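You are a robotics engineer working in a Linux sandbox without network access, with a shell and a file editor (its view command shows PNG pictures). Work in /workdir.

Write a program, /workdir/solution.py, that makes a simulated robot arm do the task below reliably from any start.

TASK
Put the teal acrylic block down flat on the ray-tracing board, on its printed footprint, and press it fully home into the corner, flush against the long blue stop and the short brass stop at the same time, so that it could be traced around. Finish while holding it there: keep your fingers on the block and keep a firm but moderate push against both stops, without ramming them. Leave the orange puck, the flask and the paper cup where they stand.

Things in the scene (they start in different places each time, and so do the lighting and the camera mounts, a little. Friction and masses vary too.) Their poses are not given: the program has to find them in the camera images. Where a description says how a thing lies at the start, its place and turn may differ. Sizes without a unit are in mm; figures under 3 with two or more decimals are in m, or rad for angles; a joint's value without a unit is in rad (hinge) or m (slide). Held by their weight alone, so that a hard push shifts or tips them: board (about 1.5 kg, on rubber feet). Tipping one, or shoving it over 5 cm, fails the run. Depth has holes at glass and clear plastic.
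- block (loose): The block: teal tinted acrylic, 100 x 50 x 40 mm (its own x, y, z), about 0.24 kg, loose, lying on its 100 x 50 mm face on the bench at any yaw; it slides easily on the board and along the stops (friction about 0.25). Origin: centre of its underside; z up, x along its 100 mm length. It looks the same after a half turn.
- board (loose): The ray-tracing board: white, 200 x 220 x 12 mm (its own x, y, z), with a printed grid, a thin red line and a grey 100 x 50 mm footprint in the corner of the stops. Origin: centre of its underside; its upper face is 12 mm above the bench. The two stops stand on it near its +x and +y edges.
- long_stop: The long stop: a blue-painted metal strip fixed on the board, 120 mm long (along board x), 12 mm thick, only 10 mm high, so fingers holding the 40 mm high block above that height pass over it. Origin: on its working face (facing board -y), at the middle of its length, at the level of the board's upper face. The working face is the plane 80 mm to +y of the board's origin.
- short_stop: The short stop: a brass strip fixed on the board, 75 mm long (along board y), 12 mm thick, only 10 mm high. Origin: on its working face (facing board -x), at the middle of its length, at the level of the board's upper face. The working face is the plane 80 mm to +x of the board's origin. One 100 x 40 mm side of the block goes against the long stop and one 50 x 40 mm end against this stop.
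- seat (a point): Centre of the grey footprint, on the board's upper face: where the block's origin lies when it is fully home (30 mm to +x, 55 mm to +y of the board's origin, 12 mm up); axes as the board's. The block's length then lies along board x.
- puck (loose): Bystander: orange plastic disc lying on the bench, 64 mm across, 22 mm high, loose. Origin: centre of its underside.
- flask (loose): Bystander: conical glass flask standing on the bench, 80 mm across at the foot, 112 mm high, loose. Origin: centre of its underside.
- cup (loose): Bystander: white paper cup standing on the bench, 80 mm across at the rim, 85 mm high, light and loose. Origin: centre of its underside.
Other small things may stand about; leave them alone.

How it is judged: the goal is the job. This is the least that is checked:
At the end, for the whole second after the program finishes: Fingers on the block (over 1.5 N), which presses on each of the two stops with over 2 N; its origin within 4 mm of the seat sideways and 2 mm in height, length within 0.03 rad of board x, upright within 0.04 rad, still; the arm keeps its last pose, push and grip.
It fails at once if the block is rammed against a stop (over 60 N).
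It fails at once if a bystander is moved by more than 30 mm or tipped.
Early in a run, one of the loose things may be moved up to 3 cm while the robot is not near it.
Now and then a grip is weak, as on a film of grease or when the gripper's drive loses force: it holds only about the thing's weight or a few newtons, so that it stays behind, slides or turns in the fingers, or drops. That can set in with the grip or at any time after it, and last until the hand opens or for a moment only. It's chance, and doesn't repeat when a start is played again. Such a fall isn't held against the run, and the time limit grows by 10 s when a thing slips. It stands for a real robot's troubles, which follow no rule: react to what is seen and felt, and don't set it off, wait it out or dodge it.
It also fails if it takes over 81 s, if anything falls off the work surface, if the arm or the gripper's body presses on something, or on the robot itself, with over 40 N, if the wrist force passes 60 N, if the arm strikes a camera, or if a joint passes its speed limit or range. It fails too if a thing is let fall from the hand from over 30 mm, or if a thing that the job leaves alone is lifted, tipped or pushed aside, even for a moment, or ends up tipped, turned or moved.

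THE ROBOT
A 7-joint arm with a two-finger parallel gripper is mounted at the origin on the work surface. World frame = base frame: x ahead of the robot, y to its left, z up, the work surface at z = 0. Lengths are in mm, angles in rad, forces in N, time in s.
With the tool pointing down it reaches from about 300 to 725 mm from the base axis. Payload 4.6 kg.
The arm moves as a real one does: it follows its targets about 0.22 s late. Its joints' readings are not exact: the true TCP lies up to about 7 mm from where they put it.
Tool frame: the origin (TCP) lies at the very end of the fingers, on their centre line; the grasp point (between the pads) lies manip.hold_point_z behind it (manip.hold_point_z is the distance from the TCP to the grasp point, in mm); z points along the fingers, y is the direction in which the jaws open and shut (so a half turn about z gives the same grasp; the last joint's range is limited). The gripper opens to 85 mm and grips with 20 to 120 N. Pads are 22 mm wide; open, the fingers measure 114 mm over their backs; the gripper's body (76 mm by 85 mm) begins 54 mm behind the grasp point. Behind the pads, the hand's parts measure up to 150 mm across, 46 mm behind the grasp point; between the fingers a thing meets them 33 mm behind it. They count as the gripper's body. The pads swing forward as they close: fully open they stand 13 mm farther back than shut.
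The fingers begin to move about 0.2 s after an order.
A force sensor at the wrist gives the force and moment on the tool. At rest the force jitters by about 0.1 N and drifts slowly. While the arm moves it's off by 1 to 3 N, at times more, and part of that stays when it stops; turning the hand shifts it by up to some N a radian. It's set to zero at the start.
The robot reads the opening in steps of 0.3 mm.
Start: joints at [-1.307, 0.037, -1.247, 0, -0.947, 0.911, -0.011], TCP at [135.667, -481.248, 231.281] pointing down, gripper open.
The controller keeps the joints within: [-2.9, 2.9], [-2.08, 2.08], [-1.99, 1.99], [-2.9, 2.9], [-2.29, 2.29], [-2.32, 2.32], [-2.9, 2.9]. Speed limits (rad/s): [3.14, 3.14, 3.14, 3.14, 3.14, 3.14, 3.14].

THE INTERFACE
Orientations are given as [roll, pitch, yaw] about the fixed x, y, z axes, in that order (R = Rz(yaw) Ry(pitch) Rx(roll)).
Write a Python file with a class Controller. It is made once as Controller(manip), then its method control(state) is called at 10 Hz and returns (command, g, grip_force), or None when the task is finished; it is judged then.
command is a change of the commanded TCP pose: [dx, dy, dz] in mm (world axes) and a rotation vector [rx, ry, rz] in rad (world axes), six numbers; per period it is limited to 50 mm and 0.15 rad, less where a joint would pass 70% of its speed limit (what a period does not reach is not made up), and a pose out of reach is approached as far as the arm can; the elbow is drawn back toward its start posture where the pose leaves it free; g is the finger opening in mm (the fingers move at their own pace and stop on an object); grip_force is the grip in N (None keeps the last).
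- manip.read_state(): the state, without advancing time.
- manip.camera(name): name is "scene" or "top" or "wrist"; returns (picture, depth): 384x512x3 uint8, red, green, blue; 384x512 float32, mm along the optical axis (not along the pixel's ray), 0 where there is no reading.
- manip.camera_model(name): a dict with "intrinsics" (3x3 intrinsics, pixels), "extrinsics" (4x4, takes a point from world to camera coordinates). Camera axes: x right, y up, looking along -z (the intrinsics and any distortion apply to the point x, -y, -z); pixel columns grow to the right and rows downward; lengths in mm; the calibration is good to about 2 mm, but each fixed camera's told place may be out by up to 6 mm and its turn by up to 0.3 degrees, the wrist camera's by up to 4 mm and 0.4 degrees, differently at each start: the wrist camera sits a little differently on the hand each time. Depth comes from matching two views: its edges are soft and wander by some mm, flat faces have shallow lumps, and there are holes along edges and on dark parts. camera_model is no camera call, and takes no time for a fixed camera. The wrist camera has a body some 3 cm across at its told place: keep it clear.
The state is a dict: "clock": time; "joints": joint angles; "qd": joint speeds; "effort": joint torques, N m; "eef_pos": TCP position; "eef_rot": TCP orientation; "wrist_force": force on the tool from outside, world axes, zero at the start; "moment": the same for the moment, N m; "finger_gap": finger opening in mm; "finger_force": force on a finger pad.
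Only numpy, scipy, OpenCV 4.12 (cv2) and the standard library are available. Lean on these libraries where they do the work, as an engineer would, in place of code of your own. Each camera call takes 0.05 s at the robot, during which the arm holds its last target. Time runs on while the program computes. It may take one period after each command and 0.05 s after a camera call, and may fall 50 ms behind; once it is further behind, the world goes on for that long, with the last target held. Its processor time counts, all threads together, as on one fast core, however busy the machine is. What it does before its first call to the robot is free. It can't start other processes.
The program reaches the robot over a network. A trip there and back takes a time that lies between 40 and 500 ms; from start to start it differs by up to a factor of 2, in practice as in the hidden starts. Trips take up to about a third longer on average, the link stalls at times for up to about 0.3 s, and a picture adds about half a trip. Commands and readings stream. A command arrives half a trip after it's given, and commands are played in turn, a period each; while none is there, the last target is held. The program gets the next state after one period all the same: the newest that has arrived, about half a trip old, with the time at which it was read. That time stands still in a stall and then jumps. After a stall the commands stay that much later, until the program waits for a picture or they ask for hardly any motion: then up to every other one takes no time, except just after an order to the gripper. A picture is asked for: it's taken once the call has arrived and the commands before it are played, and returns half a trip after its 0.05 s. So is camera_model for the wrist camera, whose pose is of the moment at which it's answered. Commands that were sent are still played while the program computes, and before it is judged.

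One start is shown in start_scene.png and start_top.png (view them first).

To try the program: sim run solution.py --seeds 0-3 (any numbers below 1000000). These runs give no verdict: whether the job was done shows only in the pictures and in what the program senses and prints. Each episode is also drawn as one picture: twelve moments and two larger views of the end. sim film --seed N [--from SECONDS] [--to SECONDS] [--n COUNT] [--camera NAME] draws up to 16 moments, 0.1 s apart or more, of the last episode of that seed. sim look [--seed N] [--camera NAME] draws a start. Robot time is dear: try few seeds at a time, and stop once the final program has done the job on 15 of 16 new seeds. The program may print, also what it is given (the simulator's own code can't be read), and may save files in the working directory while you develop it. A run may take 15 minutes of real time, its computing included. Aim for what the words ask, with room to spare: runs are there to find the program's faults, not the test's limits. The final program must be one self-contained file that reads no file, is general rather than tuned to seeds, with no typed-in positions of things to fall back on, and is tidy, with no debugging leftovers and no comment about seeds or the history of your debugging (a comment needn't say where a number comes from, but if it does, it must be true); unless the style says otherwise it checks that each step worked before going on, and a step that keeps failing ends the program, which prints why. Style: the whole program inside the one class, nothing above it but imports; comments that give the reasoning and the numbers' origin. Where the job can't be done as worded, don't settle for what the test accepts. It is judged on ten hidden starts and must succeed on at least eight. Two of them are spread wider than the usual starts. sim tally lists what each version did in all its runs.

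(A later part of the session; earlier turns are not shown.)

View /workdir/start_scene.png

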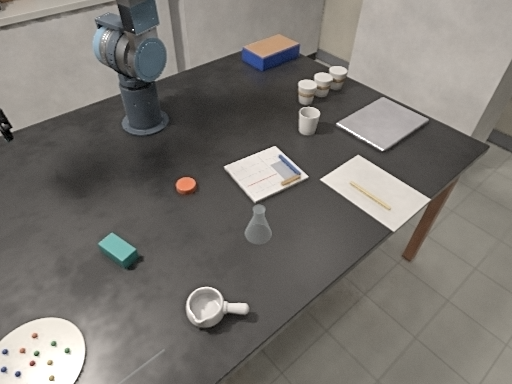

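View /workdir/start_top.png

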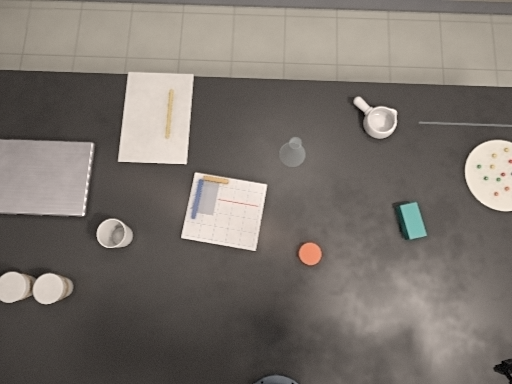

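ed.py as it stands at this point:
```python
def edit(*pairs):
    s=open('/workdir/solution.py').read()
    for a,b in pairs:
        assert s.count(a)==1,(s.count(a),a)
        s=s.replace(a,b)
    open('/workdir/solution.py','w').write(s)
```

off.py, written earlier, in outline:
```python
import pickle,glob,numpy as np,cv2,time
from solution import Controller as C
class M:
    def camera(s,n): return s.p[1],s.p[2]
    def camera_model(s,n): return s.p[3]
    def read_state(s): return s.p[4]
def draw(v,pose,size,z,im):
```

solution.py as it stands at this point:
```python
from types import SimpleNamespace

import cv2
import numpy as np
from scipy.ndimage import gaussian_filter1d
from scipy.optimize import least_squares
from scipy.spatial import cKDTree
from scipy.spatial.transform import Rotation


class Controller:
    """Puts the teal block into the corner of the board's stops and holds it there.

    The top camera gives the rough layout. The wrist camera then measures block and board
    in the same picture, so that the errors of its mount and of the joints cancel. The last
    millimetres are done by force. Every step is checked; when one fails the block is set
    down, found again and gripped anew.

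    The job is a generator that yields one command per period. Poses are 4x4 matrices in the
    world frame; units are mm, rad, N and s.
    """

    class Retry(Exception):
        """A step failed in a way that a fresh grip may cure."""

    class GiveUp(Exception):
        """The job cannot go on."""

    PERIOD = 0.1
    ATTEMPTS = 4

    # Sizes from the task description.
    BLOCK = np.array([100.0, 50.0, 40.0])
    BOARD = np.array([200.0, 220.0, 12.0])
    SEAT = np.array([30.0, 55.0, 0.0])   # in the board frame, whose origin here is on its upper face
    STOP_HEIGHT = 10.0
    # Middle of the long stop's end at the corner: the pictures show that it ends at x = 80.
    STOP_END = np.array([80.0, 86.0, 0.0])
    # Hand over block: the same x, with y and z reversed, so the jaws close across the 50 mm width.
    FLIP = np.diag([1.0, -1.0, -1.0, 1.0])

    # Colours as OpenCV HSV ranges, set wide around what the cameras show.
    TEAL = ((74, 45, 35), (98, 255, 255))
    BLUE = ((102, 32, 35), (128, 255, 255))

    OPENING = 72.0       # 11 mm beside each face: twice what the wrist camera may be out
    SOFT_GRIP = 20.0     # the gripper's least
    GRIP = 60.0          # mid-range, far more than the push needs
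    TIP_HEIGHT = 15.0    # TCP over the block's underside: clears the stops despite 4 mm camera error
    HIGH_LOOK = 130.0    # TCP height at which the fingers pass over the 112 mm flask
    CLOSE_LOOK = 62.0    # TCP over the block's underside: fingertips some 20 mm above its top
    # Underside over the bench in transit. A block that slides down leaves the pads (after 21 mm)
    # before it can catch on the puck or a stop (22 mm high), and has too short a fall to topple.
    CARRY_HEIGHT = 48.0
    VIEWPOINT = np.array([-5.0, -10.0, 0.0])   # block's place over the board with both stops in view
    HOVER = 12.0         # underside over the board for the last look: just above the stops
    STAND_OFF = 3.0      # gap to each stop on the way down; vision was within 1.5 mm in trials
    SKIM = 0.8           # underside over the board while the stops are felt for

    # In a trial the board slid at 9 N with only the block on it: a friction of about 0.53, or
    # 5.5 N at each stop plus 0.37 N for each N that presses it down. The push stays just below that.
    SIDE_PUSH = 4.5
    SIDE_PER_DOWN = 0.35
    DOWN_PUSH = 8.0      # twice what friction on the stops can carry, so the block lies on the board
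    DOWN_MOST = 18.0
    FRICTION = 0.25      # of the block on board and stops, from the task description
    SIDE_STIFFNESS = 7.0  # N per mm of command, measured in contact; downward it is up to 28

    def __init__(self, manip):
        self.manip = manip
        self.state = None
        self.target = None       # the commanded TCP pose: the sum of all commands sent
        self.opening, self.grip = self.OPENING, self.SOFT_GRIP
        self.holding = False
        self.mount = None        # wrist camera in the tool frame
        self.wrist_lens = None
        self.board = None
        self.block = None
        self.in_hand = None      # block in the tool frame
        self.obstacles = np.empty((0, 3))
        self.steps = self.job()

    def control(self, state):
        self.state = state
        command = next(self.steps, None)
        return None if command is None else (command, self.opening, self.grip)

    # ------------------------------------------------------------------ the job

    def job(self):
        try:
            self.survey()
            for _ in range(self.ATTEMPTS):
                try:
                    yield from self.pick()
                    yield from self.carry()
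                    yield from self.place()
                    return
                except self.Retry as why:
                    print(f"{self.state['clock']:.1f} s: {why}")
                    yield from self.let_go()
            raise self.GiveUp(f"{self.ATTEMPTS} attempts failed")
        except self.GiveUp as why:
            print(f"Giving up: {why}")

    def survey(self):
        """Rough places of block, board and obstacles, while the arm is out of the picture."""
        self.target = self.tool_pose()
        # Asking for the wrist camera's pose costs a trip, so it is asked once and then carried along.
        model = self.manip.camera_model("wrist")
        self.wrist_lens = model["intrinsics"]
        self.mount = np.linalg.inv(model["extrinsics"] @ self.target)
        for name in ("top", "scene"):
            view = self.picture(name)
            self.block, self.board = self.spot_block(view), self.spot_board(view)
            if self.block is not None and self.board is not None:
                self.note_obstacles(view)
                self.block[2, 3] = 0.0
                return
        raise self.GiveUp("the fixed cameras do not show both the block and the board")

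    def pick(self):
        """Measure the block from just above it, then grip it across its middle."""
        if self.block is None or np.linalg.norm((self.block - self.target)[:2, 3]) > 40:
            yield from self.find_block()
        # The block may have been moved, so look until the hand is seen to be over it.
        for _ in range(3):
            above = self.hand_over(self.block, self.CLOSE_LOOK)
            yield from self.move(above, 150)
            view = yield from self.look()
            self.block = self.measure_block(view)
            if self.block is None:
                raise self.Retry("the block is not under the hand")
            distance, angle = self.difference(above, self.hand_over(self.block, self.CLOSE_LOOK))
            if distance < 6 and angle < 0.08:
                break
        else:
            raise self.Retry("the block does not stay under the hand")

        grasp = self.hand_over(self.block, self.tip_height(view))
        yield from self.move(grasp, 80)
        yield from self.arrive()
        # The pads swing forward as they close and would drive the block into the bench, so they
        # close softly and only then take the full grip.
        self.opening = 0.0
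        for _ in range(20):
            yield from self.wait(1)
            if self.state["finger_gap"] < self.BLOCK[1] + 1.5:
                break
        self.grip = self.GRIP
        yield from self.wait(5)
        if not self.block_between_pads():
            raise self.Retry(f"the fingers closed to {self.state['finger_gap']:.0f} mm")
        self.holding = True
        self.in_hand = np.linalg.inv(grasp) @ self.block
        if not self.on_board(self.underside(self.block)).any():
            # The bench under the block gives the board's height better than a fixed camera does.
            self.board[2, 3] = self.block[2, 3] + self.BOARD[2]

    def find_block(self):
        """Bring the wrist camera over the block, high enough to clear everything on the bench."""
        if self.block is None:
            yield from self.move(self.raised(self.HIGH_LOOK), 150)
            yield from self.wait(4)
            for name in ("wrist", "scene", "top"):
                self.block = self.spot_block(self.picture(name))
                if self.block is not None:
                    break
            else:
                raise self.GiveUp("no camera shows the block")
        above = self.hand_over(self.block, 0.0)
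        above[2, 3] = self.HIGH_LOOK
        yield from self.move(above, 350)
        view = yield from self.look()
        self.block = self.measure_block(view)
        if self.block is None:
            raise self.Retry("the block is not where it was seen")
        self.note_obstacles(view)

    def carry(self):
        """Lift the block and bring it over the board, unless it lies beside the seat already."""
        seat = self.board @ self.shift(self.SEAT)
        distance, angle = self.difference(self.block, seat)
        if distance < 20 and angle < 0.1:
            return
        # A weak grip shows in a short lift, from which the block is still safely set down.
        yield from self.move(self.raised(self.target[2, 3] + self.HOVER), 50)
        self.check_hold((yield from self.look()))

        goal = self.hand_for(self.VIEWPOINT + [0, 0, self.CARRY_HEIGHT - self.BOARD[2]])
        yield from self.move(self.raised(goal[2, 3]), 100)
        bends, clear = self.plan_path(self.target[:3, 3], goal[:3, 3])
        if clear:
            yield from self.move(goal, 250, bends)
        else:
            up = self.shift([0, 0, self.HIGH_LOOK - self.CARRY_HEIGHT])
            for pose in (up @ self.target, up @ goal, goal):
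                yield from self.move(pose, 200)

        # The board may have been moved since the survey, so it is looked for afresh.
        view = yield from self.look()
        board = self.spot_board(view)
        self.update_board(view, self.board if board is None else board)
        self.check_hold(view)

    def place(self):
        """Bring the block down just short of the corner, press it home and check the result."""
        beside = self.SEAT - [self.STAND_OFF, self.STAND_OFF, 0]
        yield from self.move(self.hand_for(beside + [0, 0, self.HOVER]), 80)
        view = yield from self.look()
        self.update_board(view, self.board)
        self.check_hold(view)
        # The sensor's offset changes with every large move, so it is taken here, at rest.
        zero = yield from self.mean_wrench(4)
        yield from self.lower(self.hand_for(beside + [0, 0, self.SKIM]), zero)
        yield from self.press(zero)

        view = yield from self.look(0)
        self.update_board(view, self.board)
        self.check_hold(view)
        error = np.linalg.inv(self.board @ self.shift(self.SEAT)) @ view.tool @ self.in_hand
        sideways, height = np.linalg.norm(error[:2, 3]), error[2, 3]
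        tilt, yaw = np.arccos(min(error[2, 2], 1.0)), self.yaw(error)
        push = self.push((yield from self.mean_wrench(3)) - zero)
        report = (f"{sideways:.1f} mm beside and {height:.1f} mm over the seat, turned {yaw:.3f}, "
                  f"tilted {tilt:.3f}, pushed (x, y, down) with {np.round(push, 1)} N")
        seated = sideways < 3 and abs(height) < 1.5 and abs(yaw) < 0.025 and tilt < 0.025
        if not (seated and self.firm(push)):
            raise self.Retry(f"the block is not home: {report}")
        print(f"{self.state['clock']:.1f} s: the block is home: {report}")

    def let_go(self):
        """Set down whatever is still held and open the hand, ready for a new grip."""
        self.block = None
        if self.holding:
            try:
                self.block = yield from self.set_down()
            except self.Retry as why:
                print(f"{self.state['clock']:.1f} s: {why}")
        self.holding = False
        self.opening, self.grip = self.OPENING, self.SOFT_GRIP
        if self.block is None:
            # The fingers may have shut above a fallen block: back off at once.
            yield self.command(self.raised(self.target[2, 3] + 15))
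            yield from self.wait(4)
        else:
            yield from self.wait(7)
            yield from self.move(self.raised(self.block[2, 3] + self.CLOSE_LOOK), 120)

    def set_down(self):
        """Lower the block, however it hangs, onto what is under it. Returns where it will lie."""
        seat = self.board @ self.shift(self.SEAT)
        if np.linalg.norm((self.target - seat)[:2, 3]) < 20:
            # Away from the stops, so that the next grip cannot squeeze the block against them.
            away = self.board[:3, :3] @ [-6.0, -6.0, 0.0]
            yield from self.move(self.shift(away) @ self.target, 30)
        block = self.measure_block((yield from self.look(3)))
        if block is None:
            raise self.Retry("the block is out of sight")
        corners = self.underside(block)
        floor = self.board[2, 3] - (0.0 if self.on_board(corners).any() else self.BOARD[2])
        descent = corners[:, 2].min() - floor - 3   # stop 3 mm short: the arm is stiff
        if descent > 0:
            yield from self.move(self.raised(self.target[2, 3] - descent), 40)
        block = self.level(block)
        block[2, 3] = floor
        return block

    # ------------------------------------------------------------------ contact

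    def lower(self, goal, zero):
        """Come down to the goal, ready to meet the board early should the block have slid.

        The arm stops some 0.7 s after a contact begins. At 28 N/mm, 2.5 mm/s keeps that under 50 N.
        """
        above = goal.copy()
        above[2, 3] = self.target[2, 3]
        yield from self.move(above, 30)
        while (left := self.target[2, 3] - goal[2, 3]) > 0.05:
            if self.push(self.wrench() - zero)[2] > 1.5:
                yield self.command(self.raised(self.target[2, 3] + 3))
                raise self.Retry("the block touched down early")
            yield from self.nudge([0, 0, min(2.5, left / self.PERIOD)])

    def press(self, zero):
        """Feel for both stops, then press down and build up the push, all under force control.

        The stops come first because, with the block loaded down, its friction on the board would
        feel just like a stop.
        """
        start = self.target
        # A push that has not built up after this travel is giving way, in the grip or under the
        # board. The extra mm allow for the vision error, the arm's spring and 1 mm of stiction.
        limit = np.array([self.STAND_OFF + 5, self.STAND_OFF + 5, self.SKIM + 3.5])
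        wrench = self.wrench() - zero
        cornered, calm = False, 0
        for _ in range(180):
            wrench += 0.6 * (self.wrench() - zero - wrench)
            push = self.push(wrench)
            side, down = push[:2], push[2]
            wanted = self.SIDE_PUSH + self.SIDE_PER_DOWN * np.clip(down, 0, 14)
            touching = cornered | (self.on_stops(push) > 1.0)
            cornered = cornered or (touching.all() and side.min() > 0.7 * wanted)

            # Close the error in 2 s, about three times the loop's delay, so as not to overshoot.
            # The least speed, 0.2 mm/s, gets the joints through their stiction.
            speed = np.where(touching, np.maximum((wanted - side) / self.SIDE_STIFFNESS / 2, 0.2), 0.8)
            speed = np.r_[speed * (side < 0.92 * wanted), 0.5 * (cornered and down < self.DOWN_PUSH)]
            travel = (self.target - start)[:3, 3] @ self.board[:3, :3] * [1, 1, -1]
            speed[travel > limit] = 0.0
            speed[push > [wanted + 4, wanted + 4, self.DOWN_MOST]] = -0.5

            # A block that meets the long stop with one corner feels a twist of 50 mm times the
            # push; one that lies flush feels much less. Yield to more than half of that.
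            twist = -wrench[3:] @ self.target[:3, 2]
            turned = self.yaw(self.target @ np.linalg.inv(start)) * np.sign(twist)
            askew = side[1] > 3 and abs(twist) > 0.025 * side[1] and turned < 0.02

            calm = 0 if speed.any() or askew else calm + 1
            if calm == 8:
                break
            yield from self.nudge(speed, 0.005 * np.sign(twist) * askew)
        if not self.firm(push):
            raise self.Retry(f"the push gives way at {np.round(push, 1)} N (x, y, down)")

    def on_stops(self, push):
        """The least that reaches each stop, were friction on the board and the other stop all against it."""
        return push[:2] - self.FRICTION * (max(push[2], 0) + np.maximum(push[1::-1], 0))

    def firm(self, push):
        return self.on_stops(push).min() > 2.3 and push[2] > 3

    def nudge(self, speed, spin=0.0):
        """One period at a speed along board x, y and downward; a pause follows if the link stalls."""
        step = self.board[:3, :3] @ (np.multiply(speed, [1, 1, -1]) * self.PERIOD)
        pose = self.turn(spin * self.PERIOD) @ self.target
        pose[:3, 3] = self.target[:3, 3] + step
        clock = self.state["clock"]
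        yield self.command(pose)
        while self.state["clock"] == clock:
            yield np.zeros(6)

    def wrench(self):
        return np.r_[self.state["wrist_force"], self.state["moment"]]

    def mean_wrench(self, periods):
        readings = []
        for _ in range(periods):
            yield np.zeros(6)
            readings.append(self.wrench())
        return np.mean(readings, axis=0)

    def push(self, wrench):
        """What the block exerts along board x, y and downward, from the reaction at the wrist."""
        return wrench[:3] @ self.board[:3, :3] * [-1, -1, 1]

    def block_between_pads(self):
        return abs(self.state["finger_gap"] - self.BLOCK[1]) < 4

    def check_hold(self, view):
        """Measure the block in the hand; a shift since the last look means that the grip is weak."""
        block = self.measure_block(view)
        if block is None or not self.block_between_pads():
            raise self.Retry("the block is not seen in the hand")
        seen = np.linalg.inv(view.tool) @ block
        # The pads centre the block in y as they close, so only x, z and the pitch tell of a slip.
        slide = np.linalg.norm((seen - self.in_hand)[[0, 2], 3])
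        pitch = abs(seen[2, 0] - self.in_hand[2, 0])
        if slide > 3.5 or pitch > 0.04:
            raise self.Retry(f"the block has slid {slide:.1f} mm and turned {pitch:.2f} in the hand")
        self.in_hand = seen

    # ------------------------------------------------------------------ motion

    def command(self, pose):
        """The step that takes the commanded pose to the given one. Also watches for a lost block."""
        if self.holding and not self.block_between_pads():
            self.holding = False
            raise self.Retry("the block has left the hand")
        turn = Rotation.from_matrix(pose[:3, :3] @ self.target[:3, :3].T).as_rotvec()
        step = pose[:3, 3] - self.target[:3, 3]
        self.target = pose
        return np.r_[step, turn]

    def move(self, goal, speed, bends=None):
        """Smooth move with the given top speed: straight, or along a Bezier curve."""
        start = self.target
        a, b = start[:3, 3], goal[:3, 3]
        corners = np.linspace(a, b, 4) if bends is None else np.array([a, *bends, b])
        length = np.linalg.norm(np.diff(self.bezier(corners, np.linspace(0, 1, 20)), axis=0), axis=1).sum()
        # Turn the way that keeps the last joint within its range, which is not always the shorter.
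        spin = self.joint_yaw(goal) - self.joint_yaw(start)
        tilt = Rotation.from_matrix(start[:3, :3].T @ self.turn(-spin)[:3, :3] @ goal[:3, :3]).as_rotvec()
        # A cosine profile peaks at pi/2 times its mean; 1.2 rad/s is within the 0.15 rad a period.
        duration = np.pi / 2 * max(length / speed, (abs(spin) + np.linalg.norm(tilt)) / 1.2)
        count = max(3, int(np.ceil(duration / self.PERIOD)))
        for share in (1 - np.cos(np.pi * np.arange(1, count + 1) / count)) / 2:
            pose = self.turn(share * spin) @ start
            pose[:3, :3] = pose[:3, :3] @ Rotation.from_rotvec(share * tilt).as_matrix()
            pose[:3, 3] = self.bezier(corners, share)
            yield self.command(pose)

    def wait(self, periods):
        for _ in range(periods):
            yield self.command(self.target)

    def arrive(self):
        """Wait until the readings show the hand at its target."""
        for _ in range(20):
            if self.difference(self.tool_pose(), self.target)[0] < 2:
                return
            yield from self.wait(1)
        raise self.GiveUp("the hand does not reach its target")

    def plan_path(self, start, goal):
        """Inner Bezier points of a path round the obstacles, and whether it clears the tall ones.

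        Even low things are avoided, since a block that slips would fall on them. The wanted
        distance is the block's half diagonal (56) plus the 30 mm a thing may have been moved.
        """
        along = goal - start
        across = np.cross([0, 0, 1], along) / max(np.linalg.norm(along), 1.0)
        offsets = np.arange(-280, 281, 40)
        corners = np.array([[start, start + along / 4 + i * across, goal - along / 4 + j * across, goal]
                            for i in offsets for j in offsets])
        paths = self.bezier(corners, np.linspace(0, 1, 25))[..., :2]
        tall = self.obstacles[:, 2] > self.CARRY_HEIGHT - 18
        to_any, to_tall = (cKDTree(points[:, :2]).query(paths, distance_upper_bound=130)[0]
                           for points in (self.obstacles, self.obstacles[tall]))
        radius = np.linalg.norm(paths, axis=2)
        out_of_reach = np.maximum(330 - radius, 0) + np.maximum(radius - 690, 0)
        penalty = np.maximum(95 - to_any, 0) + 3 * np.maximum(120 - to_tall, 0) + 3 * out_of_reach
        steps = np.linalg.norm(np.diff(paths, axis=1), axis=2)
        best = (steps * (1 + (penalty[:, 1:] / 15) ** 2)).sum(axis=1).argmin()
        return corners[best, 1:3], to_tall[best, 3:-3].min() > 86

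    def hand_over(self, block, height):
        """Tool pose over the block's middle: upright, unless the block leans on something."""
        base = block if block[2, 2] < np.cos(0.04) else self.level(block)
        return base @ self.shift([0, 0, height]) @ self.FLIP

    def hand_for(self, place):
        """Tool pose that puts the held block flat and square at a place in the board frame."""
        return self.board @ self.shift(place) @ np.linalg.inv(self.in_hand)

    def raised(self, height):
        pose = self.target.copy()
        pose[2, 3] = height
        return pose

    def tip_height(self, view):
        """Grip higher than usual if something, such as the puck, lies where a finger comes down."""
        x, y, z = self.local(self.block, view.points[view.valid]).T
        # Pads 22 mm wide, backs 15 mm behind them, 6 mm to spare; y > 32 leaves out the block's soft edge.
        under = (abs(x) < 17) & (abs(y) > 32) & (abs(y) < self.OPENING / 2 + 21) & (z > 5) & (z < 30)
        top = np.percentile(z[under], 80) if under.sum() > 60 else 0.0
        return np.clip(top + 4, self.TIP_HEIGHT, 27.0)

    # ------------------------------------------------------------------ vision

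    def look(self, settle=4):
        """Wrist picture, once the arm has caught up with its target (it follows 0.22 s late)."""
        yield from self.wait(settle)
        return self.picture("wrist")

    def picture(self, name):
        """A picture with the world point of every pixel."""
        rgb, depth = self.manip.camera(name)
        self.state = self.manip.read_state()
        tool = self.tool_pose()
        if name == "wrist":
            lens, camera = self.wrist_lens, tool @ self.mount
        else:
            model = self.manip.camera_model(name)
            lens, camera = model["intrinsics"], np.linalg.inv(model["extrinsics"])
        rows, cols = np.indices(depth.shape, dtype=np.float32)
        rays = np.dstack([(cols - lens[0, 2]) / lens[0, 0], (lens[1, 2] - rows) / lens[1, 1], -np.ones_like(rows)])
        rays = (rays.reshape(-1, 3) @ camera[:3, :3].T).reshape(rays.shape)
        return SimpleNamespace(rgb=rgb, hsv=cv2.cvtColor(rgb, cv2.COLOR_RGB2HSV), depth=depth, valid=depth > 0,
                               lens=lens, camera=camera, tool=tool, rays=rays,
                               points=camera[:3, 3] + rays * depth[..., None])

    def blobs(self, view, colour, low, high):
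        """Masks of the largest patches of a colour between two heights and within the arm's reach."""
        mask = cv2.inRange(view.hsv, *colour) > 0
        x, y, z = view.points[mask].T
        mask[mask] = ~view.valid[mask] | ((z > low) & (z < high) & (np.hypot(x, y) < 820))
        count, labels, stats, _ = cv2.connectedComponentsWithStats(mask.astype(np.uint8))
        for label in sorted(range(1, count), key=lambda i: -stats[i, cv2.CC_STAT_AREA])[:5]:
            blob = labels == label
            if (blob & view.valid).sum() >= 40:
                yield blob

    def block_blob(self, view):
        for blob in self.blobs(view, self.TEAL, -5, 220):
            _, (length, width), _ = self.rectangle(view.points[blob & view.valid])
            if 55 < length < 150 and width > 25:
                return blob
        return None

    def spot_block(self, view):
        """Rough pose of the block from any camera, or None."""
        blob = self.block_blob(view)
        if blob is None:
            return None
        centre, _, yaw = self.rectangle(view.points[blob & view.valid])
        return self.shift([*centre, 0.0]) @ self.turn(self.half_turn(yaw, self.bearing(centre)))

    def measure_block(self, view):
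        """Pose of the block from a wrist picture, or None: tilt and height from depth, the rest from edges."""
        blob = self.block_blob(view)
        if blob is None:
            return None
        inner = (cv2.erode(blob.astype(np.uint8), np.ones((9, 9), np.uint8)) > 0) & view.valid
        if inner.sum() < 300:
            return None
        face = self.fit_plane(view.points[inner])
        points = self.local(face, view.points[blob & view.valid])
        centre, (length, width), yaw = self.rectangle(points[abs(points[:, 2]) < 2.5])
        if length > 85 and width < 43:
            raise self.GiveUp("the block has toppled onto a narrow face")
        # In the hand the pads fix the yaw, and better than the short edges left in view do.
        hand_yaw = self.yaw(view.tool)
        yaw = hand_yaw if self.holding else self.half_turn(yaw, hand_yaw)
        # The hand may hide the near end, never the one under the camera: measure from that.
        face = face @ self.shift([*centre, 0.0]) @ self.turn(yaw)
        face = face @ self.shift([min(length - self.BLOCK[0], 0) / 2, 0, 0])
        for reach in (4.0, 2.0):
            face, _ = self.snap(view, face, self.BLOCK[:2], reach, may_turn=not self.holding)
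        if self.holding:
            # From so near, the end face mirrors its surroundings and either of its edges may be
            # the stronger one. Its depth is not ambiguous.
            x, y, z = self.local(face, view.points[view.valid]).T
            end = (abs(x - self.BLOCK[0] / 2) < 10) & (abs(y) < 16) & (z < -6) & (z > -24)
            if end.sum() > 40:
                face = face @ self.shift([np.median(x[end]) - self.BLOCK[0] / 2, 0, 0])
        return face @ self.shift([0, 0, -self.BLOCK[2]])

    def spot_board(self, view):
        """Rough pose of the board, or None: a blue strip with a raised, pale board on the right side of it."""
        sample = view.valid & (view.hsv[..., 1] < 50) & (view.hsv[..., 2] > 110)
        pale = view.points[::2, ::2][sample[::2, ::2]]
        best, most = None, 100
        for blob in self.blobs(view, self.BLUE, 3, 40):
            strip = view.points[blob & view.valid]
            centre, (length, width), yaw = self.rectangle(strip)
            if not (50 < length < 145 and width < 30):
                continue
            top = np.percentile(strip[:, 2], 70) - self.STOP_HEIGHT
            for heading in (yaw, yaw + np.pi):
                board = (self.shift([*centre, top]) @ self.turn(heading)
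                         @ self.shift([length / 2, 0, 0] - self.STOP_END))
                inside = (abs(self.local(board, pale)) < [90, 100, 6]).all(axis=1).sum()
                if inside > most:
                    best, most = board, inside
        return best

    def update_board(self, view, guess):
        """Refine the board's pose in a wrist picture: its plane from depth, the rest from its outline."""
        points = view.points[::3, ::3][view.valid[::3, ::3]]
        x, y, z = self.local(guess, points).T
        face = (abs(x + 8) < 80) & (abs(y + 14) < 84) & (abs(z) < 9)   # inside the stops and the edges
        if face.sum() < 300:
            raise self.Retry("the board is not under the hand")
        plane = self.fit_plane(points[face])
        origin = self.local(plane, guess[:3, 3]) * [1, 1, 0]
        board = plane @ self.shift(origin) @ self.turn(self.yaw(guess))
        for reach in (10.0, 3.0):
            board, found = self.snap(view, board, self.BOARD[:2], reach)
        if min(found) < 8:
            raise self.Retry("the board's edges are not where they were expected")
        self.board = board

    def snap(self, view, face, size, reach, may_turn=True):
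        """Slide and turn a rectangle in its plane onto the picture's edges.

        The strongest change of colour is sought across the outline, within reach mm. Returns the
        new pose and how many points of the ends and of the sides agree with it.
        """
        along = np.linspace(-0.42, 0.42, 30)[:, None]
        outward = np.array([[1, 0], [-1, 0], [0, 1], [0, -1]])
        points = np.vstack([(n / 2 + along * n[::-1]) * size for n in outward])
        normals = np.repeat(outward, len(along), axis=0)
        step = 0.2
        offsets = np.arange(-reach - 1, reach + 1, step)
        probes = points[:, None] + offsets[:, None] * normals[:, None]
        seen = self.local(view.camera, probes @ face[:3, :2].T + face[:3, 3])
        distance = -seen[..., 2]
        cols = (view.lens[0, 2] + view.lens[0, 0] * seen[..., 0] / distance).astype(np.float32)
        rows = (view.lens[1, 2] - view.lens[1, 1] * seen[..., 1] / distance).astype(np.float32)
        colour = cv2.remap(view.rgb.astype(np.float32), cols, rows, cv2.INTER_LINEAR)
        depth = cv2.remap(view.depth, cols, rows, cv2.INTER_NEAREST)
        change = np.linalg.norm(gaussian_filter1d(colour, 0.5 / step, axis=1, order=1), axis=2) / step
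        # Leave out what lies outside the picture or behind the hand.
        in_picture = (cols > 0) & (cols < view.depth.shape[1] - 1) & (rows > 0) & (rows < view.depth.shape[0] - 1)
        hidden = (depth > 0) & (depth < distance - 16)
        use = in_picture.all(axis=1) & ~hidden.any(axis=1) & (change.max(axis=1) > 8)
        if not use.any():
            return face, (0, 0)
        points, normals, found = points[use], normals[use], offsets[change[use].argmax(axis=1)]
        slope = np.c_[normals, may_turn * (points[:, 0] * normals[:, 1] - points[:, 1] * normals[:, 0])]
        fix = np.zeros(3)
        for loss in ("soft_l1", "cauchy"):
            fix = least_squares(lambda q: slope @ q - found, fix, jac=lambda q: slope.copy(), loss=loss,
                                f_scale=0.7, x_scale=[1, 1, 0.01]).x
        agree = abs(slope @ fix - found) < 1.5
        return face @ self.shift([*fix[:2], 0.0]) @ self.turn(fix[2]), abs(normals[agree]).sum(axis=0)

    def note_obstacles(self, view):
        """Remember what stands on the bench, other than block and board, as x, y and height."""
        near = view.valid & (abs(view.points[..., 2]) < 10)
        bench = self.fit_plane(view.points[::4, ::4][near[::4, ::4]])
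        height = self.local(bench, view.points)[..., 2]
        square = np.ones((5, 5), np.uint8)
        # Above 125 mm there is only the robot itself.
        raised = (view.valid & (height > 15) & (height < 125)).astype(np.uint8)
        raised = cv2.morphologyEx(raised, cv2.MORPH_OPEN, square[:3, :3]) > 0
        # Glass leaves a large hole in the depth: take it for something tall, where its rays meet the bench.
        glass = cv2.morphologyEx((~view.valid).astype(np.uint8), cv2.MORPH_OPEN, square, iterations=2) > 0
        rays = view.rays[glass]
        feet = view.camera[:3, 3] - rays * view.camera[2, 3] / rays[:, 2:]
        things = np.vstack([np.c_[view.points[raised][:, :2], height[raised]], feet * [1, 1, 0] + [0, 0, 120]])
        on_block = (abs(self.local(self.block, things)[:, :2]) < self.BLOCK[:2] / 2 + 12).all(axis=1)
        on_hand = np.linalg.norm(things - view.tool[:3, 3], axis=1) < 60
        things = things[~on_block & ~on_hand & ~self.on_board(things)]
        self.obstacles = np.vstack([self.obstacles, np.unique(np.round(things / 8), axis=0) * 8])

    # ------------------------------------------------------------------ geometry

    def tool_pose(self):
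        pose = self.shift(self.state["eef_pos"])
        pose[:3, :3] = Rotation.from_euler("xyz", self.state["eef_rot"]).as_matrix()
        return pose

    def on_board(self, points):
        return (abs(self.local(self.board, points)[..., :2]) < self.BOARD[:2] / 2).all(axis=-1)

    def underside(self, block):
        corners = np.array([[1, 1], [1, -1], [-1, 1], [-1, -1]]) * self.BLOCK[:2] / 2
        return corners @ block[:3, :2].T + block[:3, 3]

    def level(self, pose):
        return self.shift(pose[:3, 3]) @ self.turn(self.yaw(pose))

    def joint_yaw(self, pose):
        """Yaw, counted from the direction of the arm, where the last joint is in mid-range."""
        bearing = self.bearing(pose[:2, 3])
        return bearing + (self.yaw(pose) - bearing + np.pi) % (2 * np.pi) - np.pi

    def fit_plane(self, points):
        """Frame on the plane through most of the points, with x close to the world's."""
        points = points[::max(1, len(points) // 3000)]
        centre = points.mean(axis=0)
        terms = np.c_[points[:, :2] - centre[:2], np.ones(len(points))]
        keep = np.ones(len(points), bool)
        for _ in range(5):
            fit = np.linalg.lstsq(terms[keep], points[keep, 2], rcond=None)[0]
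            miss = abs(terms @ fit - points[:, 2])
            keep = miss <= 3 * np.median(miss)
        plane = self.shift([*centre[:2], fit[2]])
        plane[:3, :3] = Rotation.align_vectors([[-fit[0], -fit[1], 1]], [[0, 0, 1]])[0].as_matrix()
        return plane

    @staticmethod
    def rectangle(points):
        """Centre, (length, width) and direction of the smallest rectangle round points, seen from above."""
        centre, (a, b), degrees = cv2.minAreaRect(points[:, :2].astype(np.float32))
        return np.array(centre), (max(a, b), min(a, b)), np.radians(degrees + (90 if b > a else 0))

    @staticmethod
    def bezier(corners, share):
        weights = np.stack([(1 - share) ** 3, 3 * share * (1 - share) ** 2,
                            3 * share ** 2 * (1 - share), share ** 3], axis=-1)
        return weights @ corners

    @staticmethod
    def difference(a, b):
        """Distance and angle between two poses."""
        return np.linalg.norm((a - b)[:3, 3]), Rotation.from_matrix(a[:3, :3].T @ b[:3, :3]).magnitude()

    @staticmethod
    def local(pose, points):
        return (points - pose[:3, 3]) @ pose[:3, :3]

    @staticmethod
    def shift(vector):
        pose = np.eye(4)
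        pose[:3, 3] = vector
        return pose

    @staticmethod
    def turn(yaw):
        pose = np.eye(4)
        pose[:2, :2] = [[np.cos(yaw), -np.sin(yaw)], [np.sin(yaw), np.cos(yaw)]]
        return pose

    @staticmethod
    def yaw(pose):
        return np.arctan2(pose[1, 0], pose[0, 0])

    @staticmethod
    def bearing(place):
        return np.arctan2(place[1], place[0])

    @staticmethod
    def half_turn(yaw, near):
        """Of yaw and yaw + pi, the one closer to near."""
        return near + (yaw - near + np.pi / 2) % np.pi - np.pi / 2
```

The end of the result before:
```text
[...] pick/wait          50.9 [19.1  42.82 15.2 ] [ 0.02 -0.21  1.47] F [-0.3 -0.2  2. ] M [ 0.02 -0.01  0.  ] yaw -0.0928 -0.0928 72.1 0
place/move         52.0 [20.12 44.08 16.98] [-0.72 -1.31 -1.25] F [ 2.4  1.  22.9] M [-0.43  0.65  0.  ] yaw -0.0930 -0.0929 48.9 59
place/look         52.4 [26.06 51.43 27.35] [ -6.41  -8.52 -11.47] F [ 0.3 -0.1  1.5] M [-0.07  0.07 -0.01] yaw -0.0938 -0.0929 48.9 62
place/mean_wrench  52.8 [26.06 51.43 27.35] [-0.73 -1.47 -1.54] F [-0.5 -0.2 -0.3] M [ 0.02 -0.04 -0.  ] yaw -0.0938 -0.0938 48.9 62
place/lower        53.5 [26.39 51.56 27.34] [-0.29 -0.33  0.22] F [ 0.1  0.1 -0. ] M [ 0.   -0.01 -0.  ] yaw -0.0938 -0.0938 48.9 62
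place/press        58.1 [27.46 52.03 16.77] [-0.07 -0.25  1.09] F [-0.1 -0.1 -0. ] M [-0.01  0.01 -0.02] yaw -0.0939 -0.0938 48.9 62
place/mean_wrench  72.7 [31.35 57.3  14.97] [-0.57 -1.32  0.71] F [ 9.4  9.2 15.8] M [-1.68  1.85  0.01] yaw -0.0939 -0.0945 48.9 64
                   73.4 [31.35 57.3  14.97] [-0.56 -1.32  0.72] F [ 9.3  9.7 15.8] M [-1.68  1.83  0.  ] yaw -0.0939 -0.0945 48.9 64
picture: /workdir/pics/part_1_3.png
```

```bash
cd /workdir; python3 - <<'E'
import pickle,numpy as np,cv2
log,pics,B,ob=pickle.load(open('d/r_5676a6.pkl','rb'))
o=[]
for i in (3,4,6):
    im=pics[i][1];h=cv2.cvtColor(im,cv2.COLOR_RGB2HSV);print(np.percentile(h[180:300,240:320].reshape(-1,3),[5,50,95],axis=0).T)
    o.append(np.vstack([im[...,::-1],np.dstack([cv2.inRange(h,(74,45,35),(98,255,255))]*3)]))
cv2.imwrite('m.png',np.hstack(o))
E
```

View /workdir/m.png

```text
[[ 86.  87.  87.]
 [ 80.  83.  87.]
 [165. 185. 193.]]
[[ 86.    87.    87.  ]
 [ 73.    83.    92.  ]
 [ 66.95 136.   145.  ]]
[[ 12.  25.  87.]
 [ 16.  25.  83.]
 [ 56. 152. 195.]]
```

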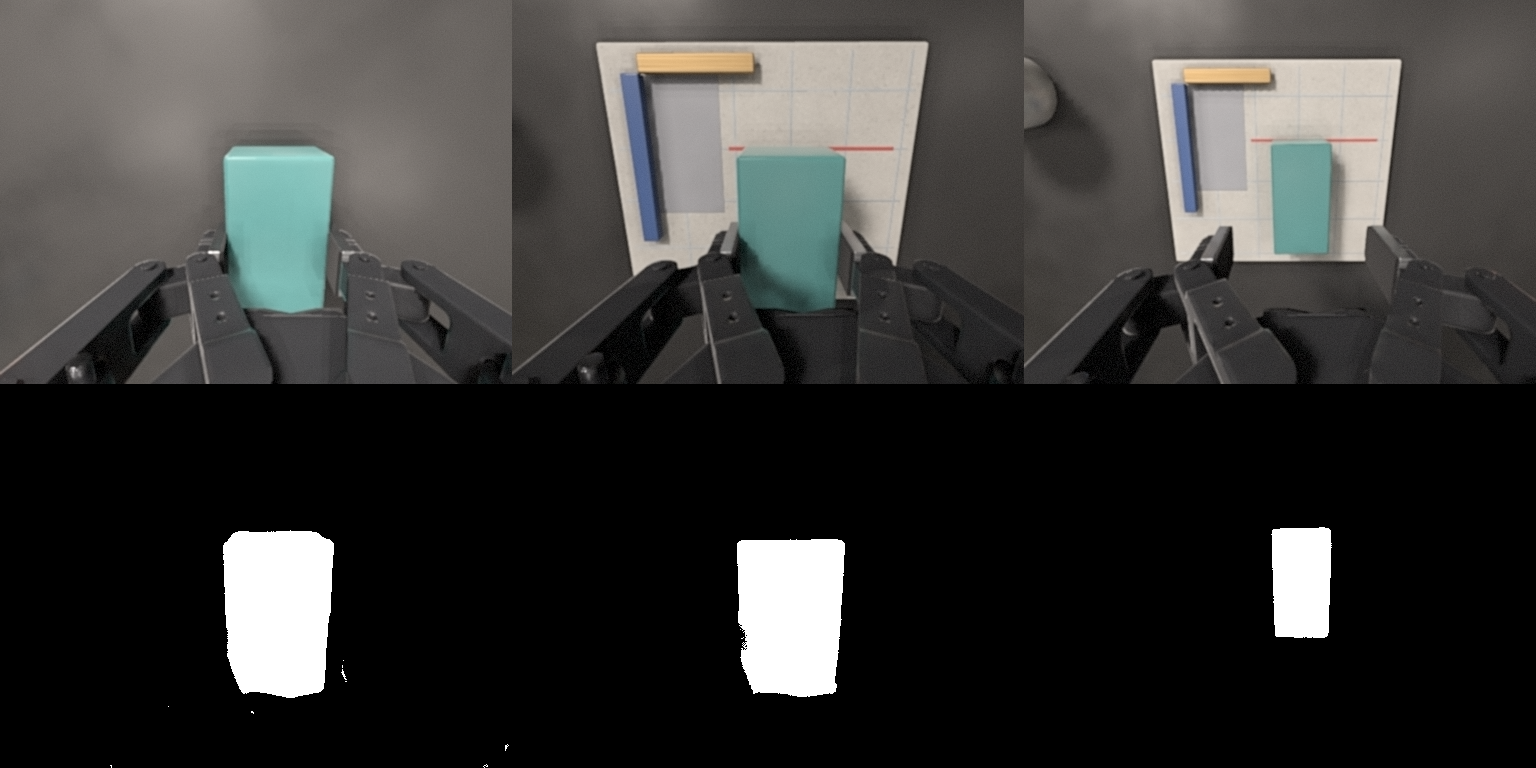

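```bash
cd /workdir; python3 - <<'E'
from ed import edit
s=open('solution.py').read()
def seg(a,b): i=s.index(a); return s[i:s.index(b,i)]
edit((seg('        # The pads swing forward as they close and','        if not self.on_board(self.underside'),'''        self.opening = 0.0
        for _ in range(20):
            yield from self.wait(1)
            if self.state["finger_gap"] < self.BLOCK[1] + 1.5:
                break
        yield from self.wait(2)
        self.holding = self.block_between_pads()
        if not self.gripping():
            raise self.Retry(f"the fingers closed to {self.state['finger_gap']:.0f} mm "
                             f"with {self.state['finger_force']:.0f} N")
        self.in_hand = np.linalg.inv(grasp) @ self.block
'''),
('''        if not self.on_board(self.underside(self.block)).any():
            # The bench under the block gives the board's height better than a fixed camera does.
            self.board[2, 3] = self.block[2, 3] + self.BOARD[2]
''',''),
('''does not stay under the hand")
''','''does not stay under the hand")
        if not self.on_board(self.underside(self.block)).any():
            # The bench under the block gives the board's height better than a fixed camera does.
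            self.board[2, 3] = self.block[2, 3] + self.BOARD[2]
'''),
('(command, self.opening, self.grip)','(command, self.opening, self.GRIP)'),
('''        self.opening, self.grip = self.OPENING, self.SOFT_GRIP
        self.holding = False
''','''        self.opening = self.OPENING
        self.holding = False
'''),
('''        self.opening, self.grip = self.OPENING, self.SOFT_GRIP
''','''        self.opening = self.OPENING
'''),
('''    SOFT_GRIP = 20.0     # the gripper's least
''',''),
('''    def check_hold(''','''    def gripping(self):
        return self.block_between_pads() and self.state["finger_force"] > self.GRIP / 2

    def check_hold('''),
('if not (seated and self.firm(push)):','if not (seated and self.firm(push) and self.gripping()):'),
('''        block = self.measure_block((yield from self.look(3)))
        if block is None:
            raise self.Retry("the block is out of sight")
''','''        block = self.measure_block((yield from self.look(3)))
        yield from self.wait(1)   # notices a block that fell during the picture
        if block is None:
            raise self.GiveUp("the block is in the hand but cannot be seen, so it is not safe to let go")
'''),
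(seg('    # In a trial the board slid','    DOWN_MOST'),'''    # The board limits the push: in trials it slid at 0.4 to 0.55 times its load (about 15 N plus
    # the downward push). At 0.4 that is 4.2 N on each stop, plus 0.28 N for each N downward.
    SIDE_PUSH = 4.2
    SIDE_PER_DOWN = 0.28
    DOWN_PUSH = 6.5      # twice what friction on the stops can carry; the arm's lag adds about 4 N
'''),
('''        cornered, calm = False, 0
        for _ in range(180):''','''        cornered, calm, loaded = False, 0, 0
        for _ in range(150):'''),
('''            calm = 0 if speed.any() or askew else calm + 1
''','''            # A slippery board creeps off before the wanted push is reached. After 2 s of trying
            # with the block pressed down, a push that is firm will do.
            loaded += down > self.DOWN_PUSH
            if loaded > 20 and self.firm(push):
                speed[:2] = np.minimum(speed[:2], 0.0)

            calm = 0 if speed.any() or askew else calm + 1
'''),
(seg('        """The least that reaches each stop','    def firm'),'''        """What reaches each stop, were friction on the board and on the other stop fully against it."""
        return push[:2] - self.FRICTION * (max(push[2], 0) / np.sqrt(2) + np.maximum(push[1::-1], 0))

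'''),
('min() > 2.3 and push[2] > 3','min() > 2.5 and push[2] > 4'),
(seg('    def block_blob','    def spot_block'),'''    def block_pixels(self, view, rim):
        """Mask of the block, or None. The rim is left out, as it may carry the background's depth."""
        for blob in self.blobs(view, self.TEAL, -5, 220):
            inner = (cv2.erode(blob.astype(np.uint8), np.ones((2 * rim + 1,) * 2, np.uint8)) > 0) & view.valid
            if inner.sum() >= 40:
                _, (length, width), _ = self.rectangle(view.points[inner])
                if 40 < length < 150 and width > 20:
                    return inner
        return None

'''),
('''        blob = self.block_blob(view)
        if blob is None:
            return None
        centre, _, yaw = self.rectangle(view.points[blob & view.valid])
''','''        pixels = self.block_pixels(view, rim=1)
        if pixels is None:
            return None
        centre, _, yaw = self.rectangle(view.points[pixels])
'''),
(seg('''        blob = self.block_blob(view)
        if blob is None:
            return None
        inner''','        if length > 85'),'''        pixels = self.block_pixels(view, rim=4)
        if pixels is None:
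            return None
        face = self.fit_plane(view.points[pixels])
        # Glare may wash out the colour, so the upper face is whatever adjoins in the same plane.
        points = self.local(face, view.points)
        flat = view.valid & (abs(points[..., 2]) < 2.5)
        patches = cv2.morphologyEx(flat.astype(np.uint8), cv2.MORPH_CLOSE, np.ones((3, 3), np.uint8))
        patches = cv2.morphologyEx(patches, cv2.MORPH_OPEN, np.ones((11, 11), np.uint8))
        labels = cv2.connectedComponents(patches)[1]
        label = np.bincount(labels[pixels]).argmax()
        if label == 0:
            return None
        centre, (length, width), yaw = self.rectangle(points[flat & (labels == label)])
'''),
('if length > 85 and width < 43:','if not self.holding and length > 90 and width < 43:'),
)
E
cat > all.py <<'E'
import pickle,glob,sys,numpy as np,cv2
from off import *
np.set_printoptions(precision=1)
rect=C.rectangle;last=[]
def r(p): o=rect(p);last.append(o[1]);return o
C.rectangle=staticmethod(r)
for f in (sys.argv[1:] or sorted(glob.glob('d/r_*'))):
  log,pics,B,ob=pickle.load(open(f,'rb'));m=M();c=C(m);s=f+' '
  for i,p in enumerate(pics):
    m.p=p;c.state=p[4];c.holding=p[5]
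    if p[0]!='wrist':
        v=c.picture(p[0]);s+=' %s:%s'%(p[0],c.spot_block(v) is not None and c.spot_board(v) is not None);continue
    c.wrist_lens=p[3]['intrinsics'];c.mount=np.linalg.inv(p[3]['extrinsics']@c.tool_pose())
    v=c.picture(p[0]);b=c.measure_block(v)
    s+=' NONE' if b is None else ' %s%.0fx%.0f'%('H' if p[5] else '',*last[-1])+(str((c.FLIP@np.linalg.inv(v.tool)@b)[:2,3]) if p[5] else '')
  print(s)
E
python3 all.py
```

```text
d/r_217649803.pkl  top:True 99x49 100x49 H84x50[-0.9 -0. ] H85x50[-0.8 -0.4] H85x50[-0.9 -0.1] H85x50[-0.9 -0.2]
d/r_217649839.pkl  top:True 99x48 100x49 H83x50[-0.8  3.6] H84x50[-0.7  4. ] H83x50[-0.7  3.9] H84x50[-0.7  4. ]
d/r_217833156.pkl  top:True 99x49 100x49 H83x50[-0.5  0.2] 83x50 100x49 H83x50[-0.1  0.3] 83x50 100x49 H83x51[-0.4  0.2] 83x50 100x49 H82x50[-0.4  0.3] 83x50
d/r_217833294.pkl  top:True 99x48 100x49 H74x50[-1.3  0.9] H73x50[-1.2  1.1] H73x50[-1.2  1. ] 74x50 101x49 H74x50[-1.8  1. ] H74x50[-1.7  0.9] 74x50 100x49 H73x50[-2.5  0.9] H73x50[-2.9  0.8]
d/r_5676a6.pkl  top:True 99x49 100x49 H82x50[-0.4  0.2] H82x50[-0.4  0.2] H83x50[-0.4  0.3] 100x49 99x49 101x49 H83x50[0.1 0.7] H83x50[-0.   0.8] H83x51[0.  0.6] H83x50[0.1 0.8]
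d/r_6735f6.pkl  top:True 99x48 100x49 H86x50[-0.5 -0.3] H85x50[-0.5 -0. ] H85x50[-0.4 -0.1] H85x50[-0.5  0.2] 100x49 H95x51[-0.4 -0.3] H97x50[ 0.4 -0.4] 100x49 H85x50[-1.  -0.3] H86x50[-1.  -0.4]
d/r_cf4180.pkl  top:True 99x48 99x49 H73x50[-1.  -0.6] H73x50[-1.  -0.9] H73x50[-1.  -0.6] H73x50[-1.  -0.7]
d/r_d2a247.pkl  top:True 99x48 100x49 H73x50[-1.3  0.8] H73x50[-1.3  1.1] H73x50[-1.3  1.1] H74x50[-1.2  0.8]
```

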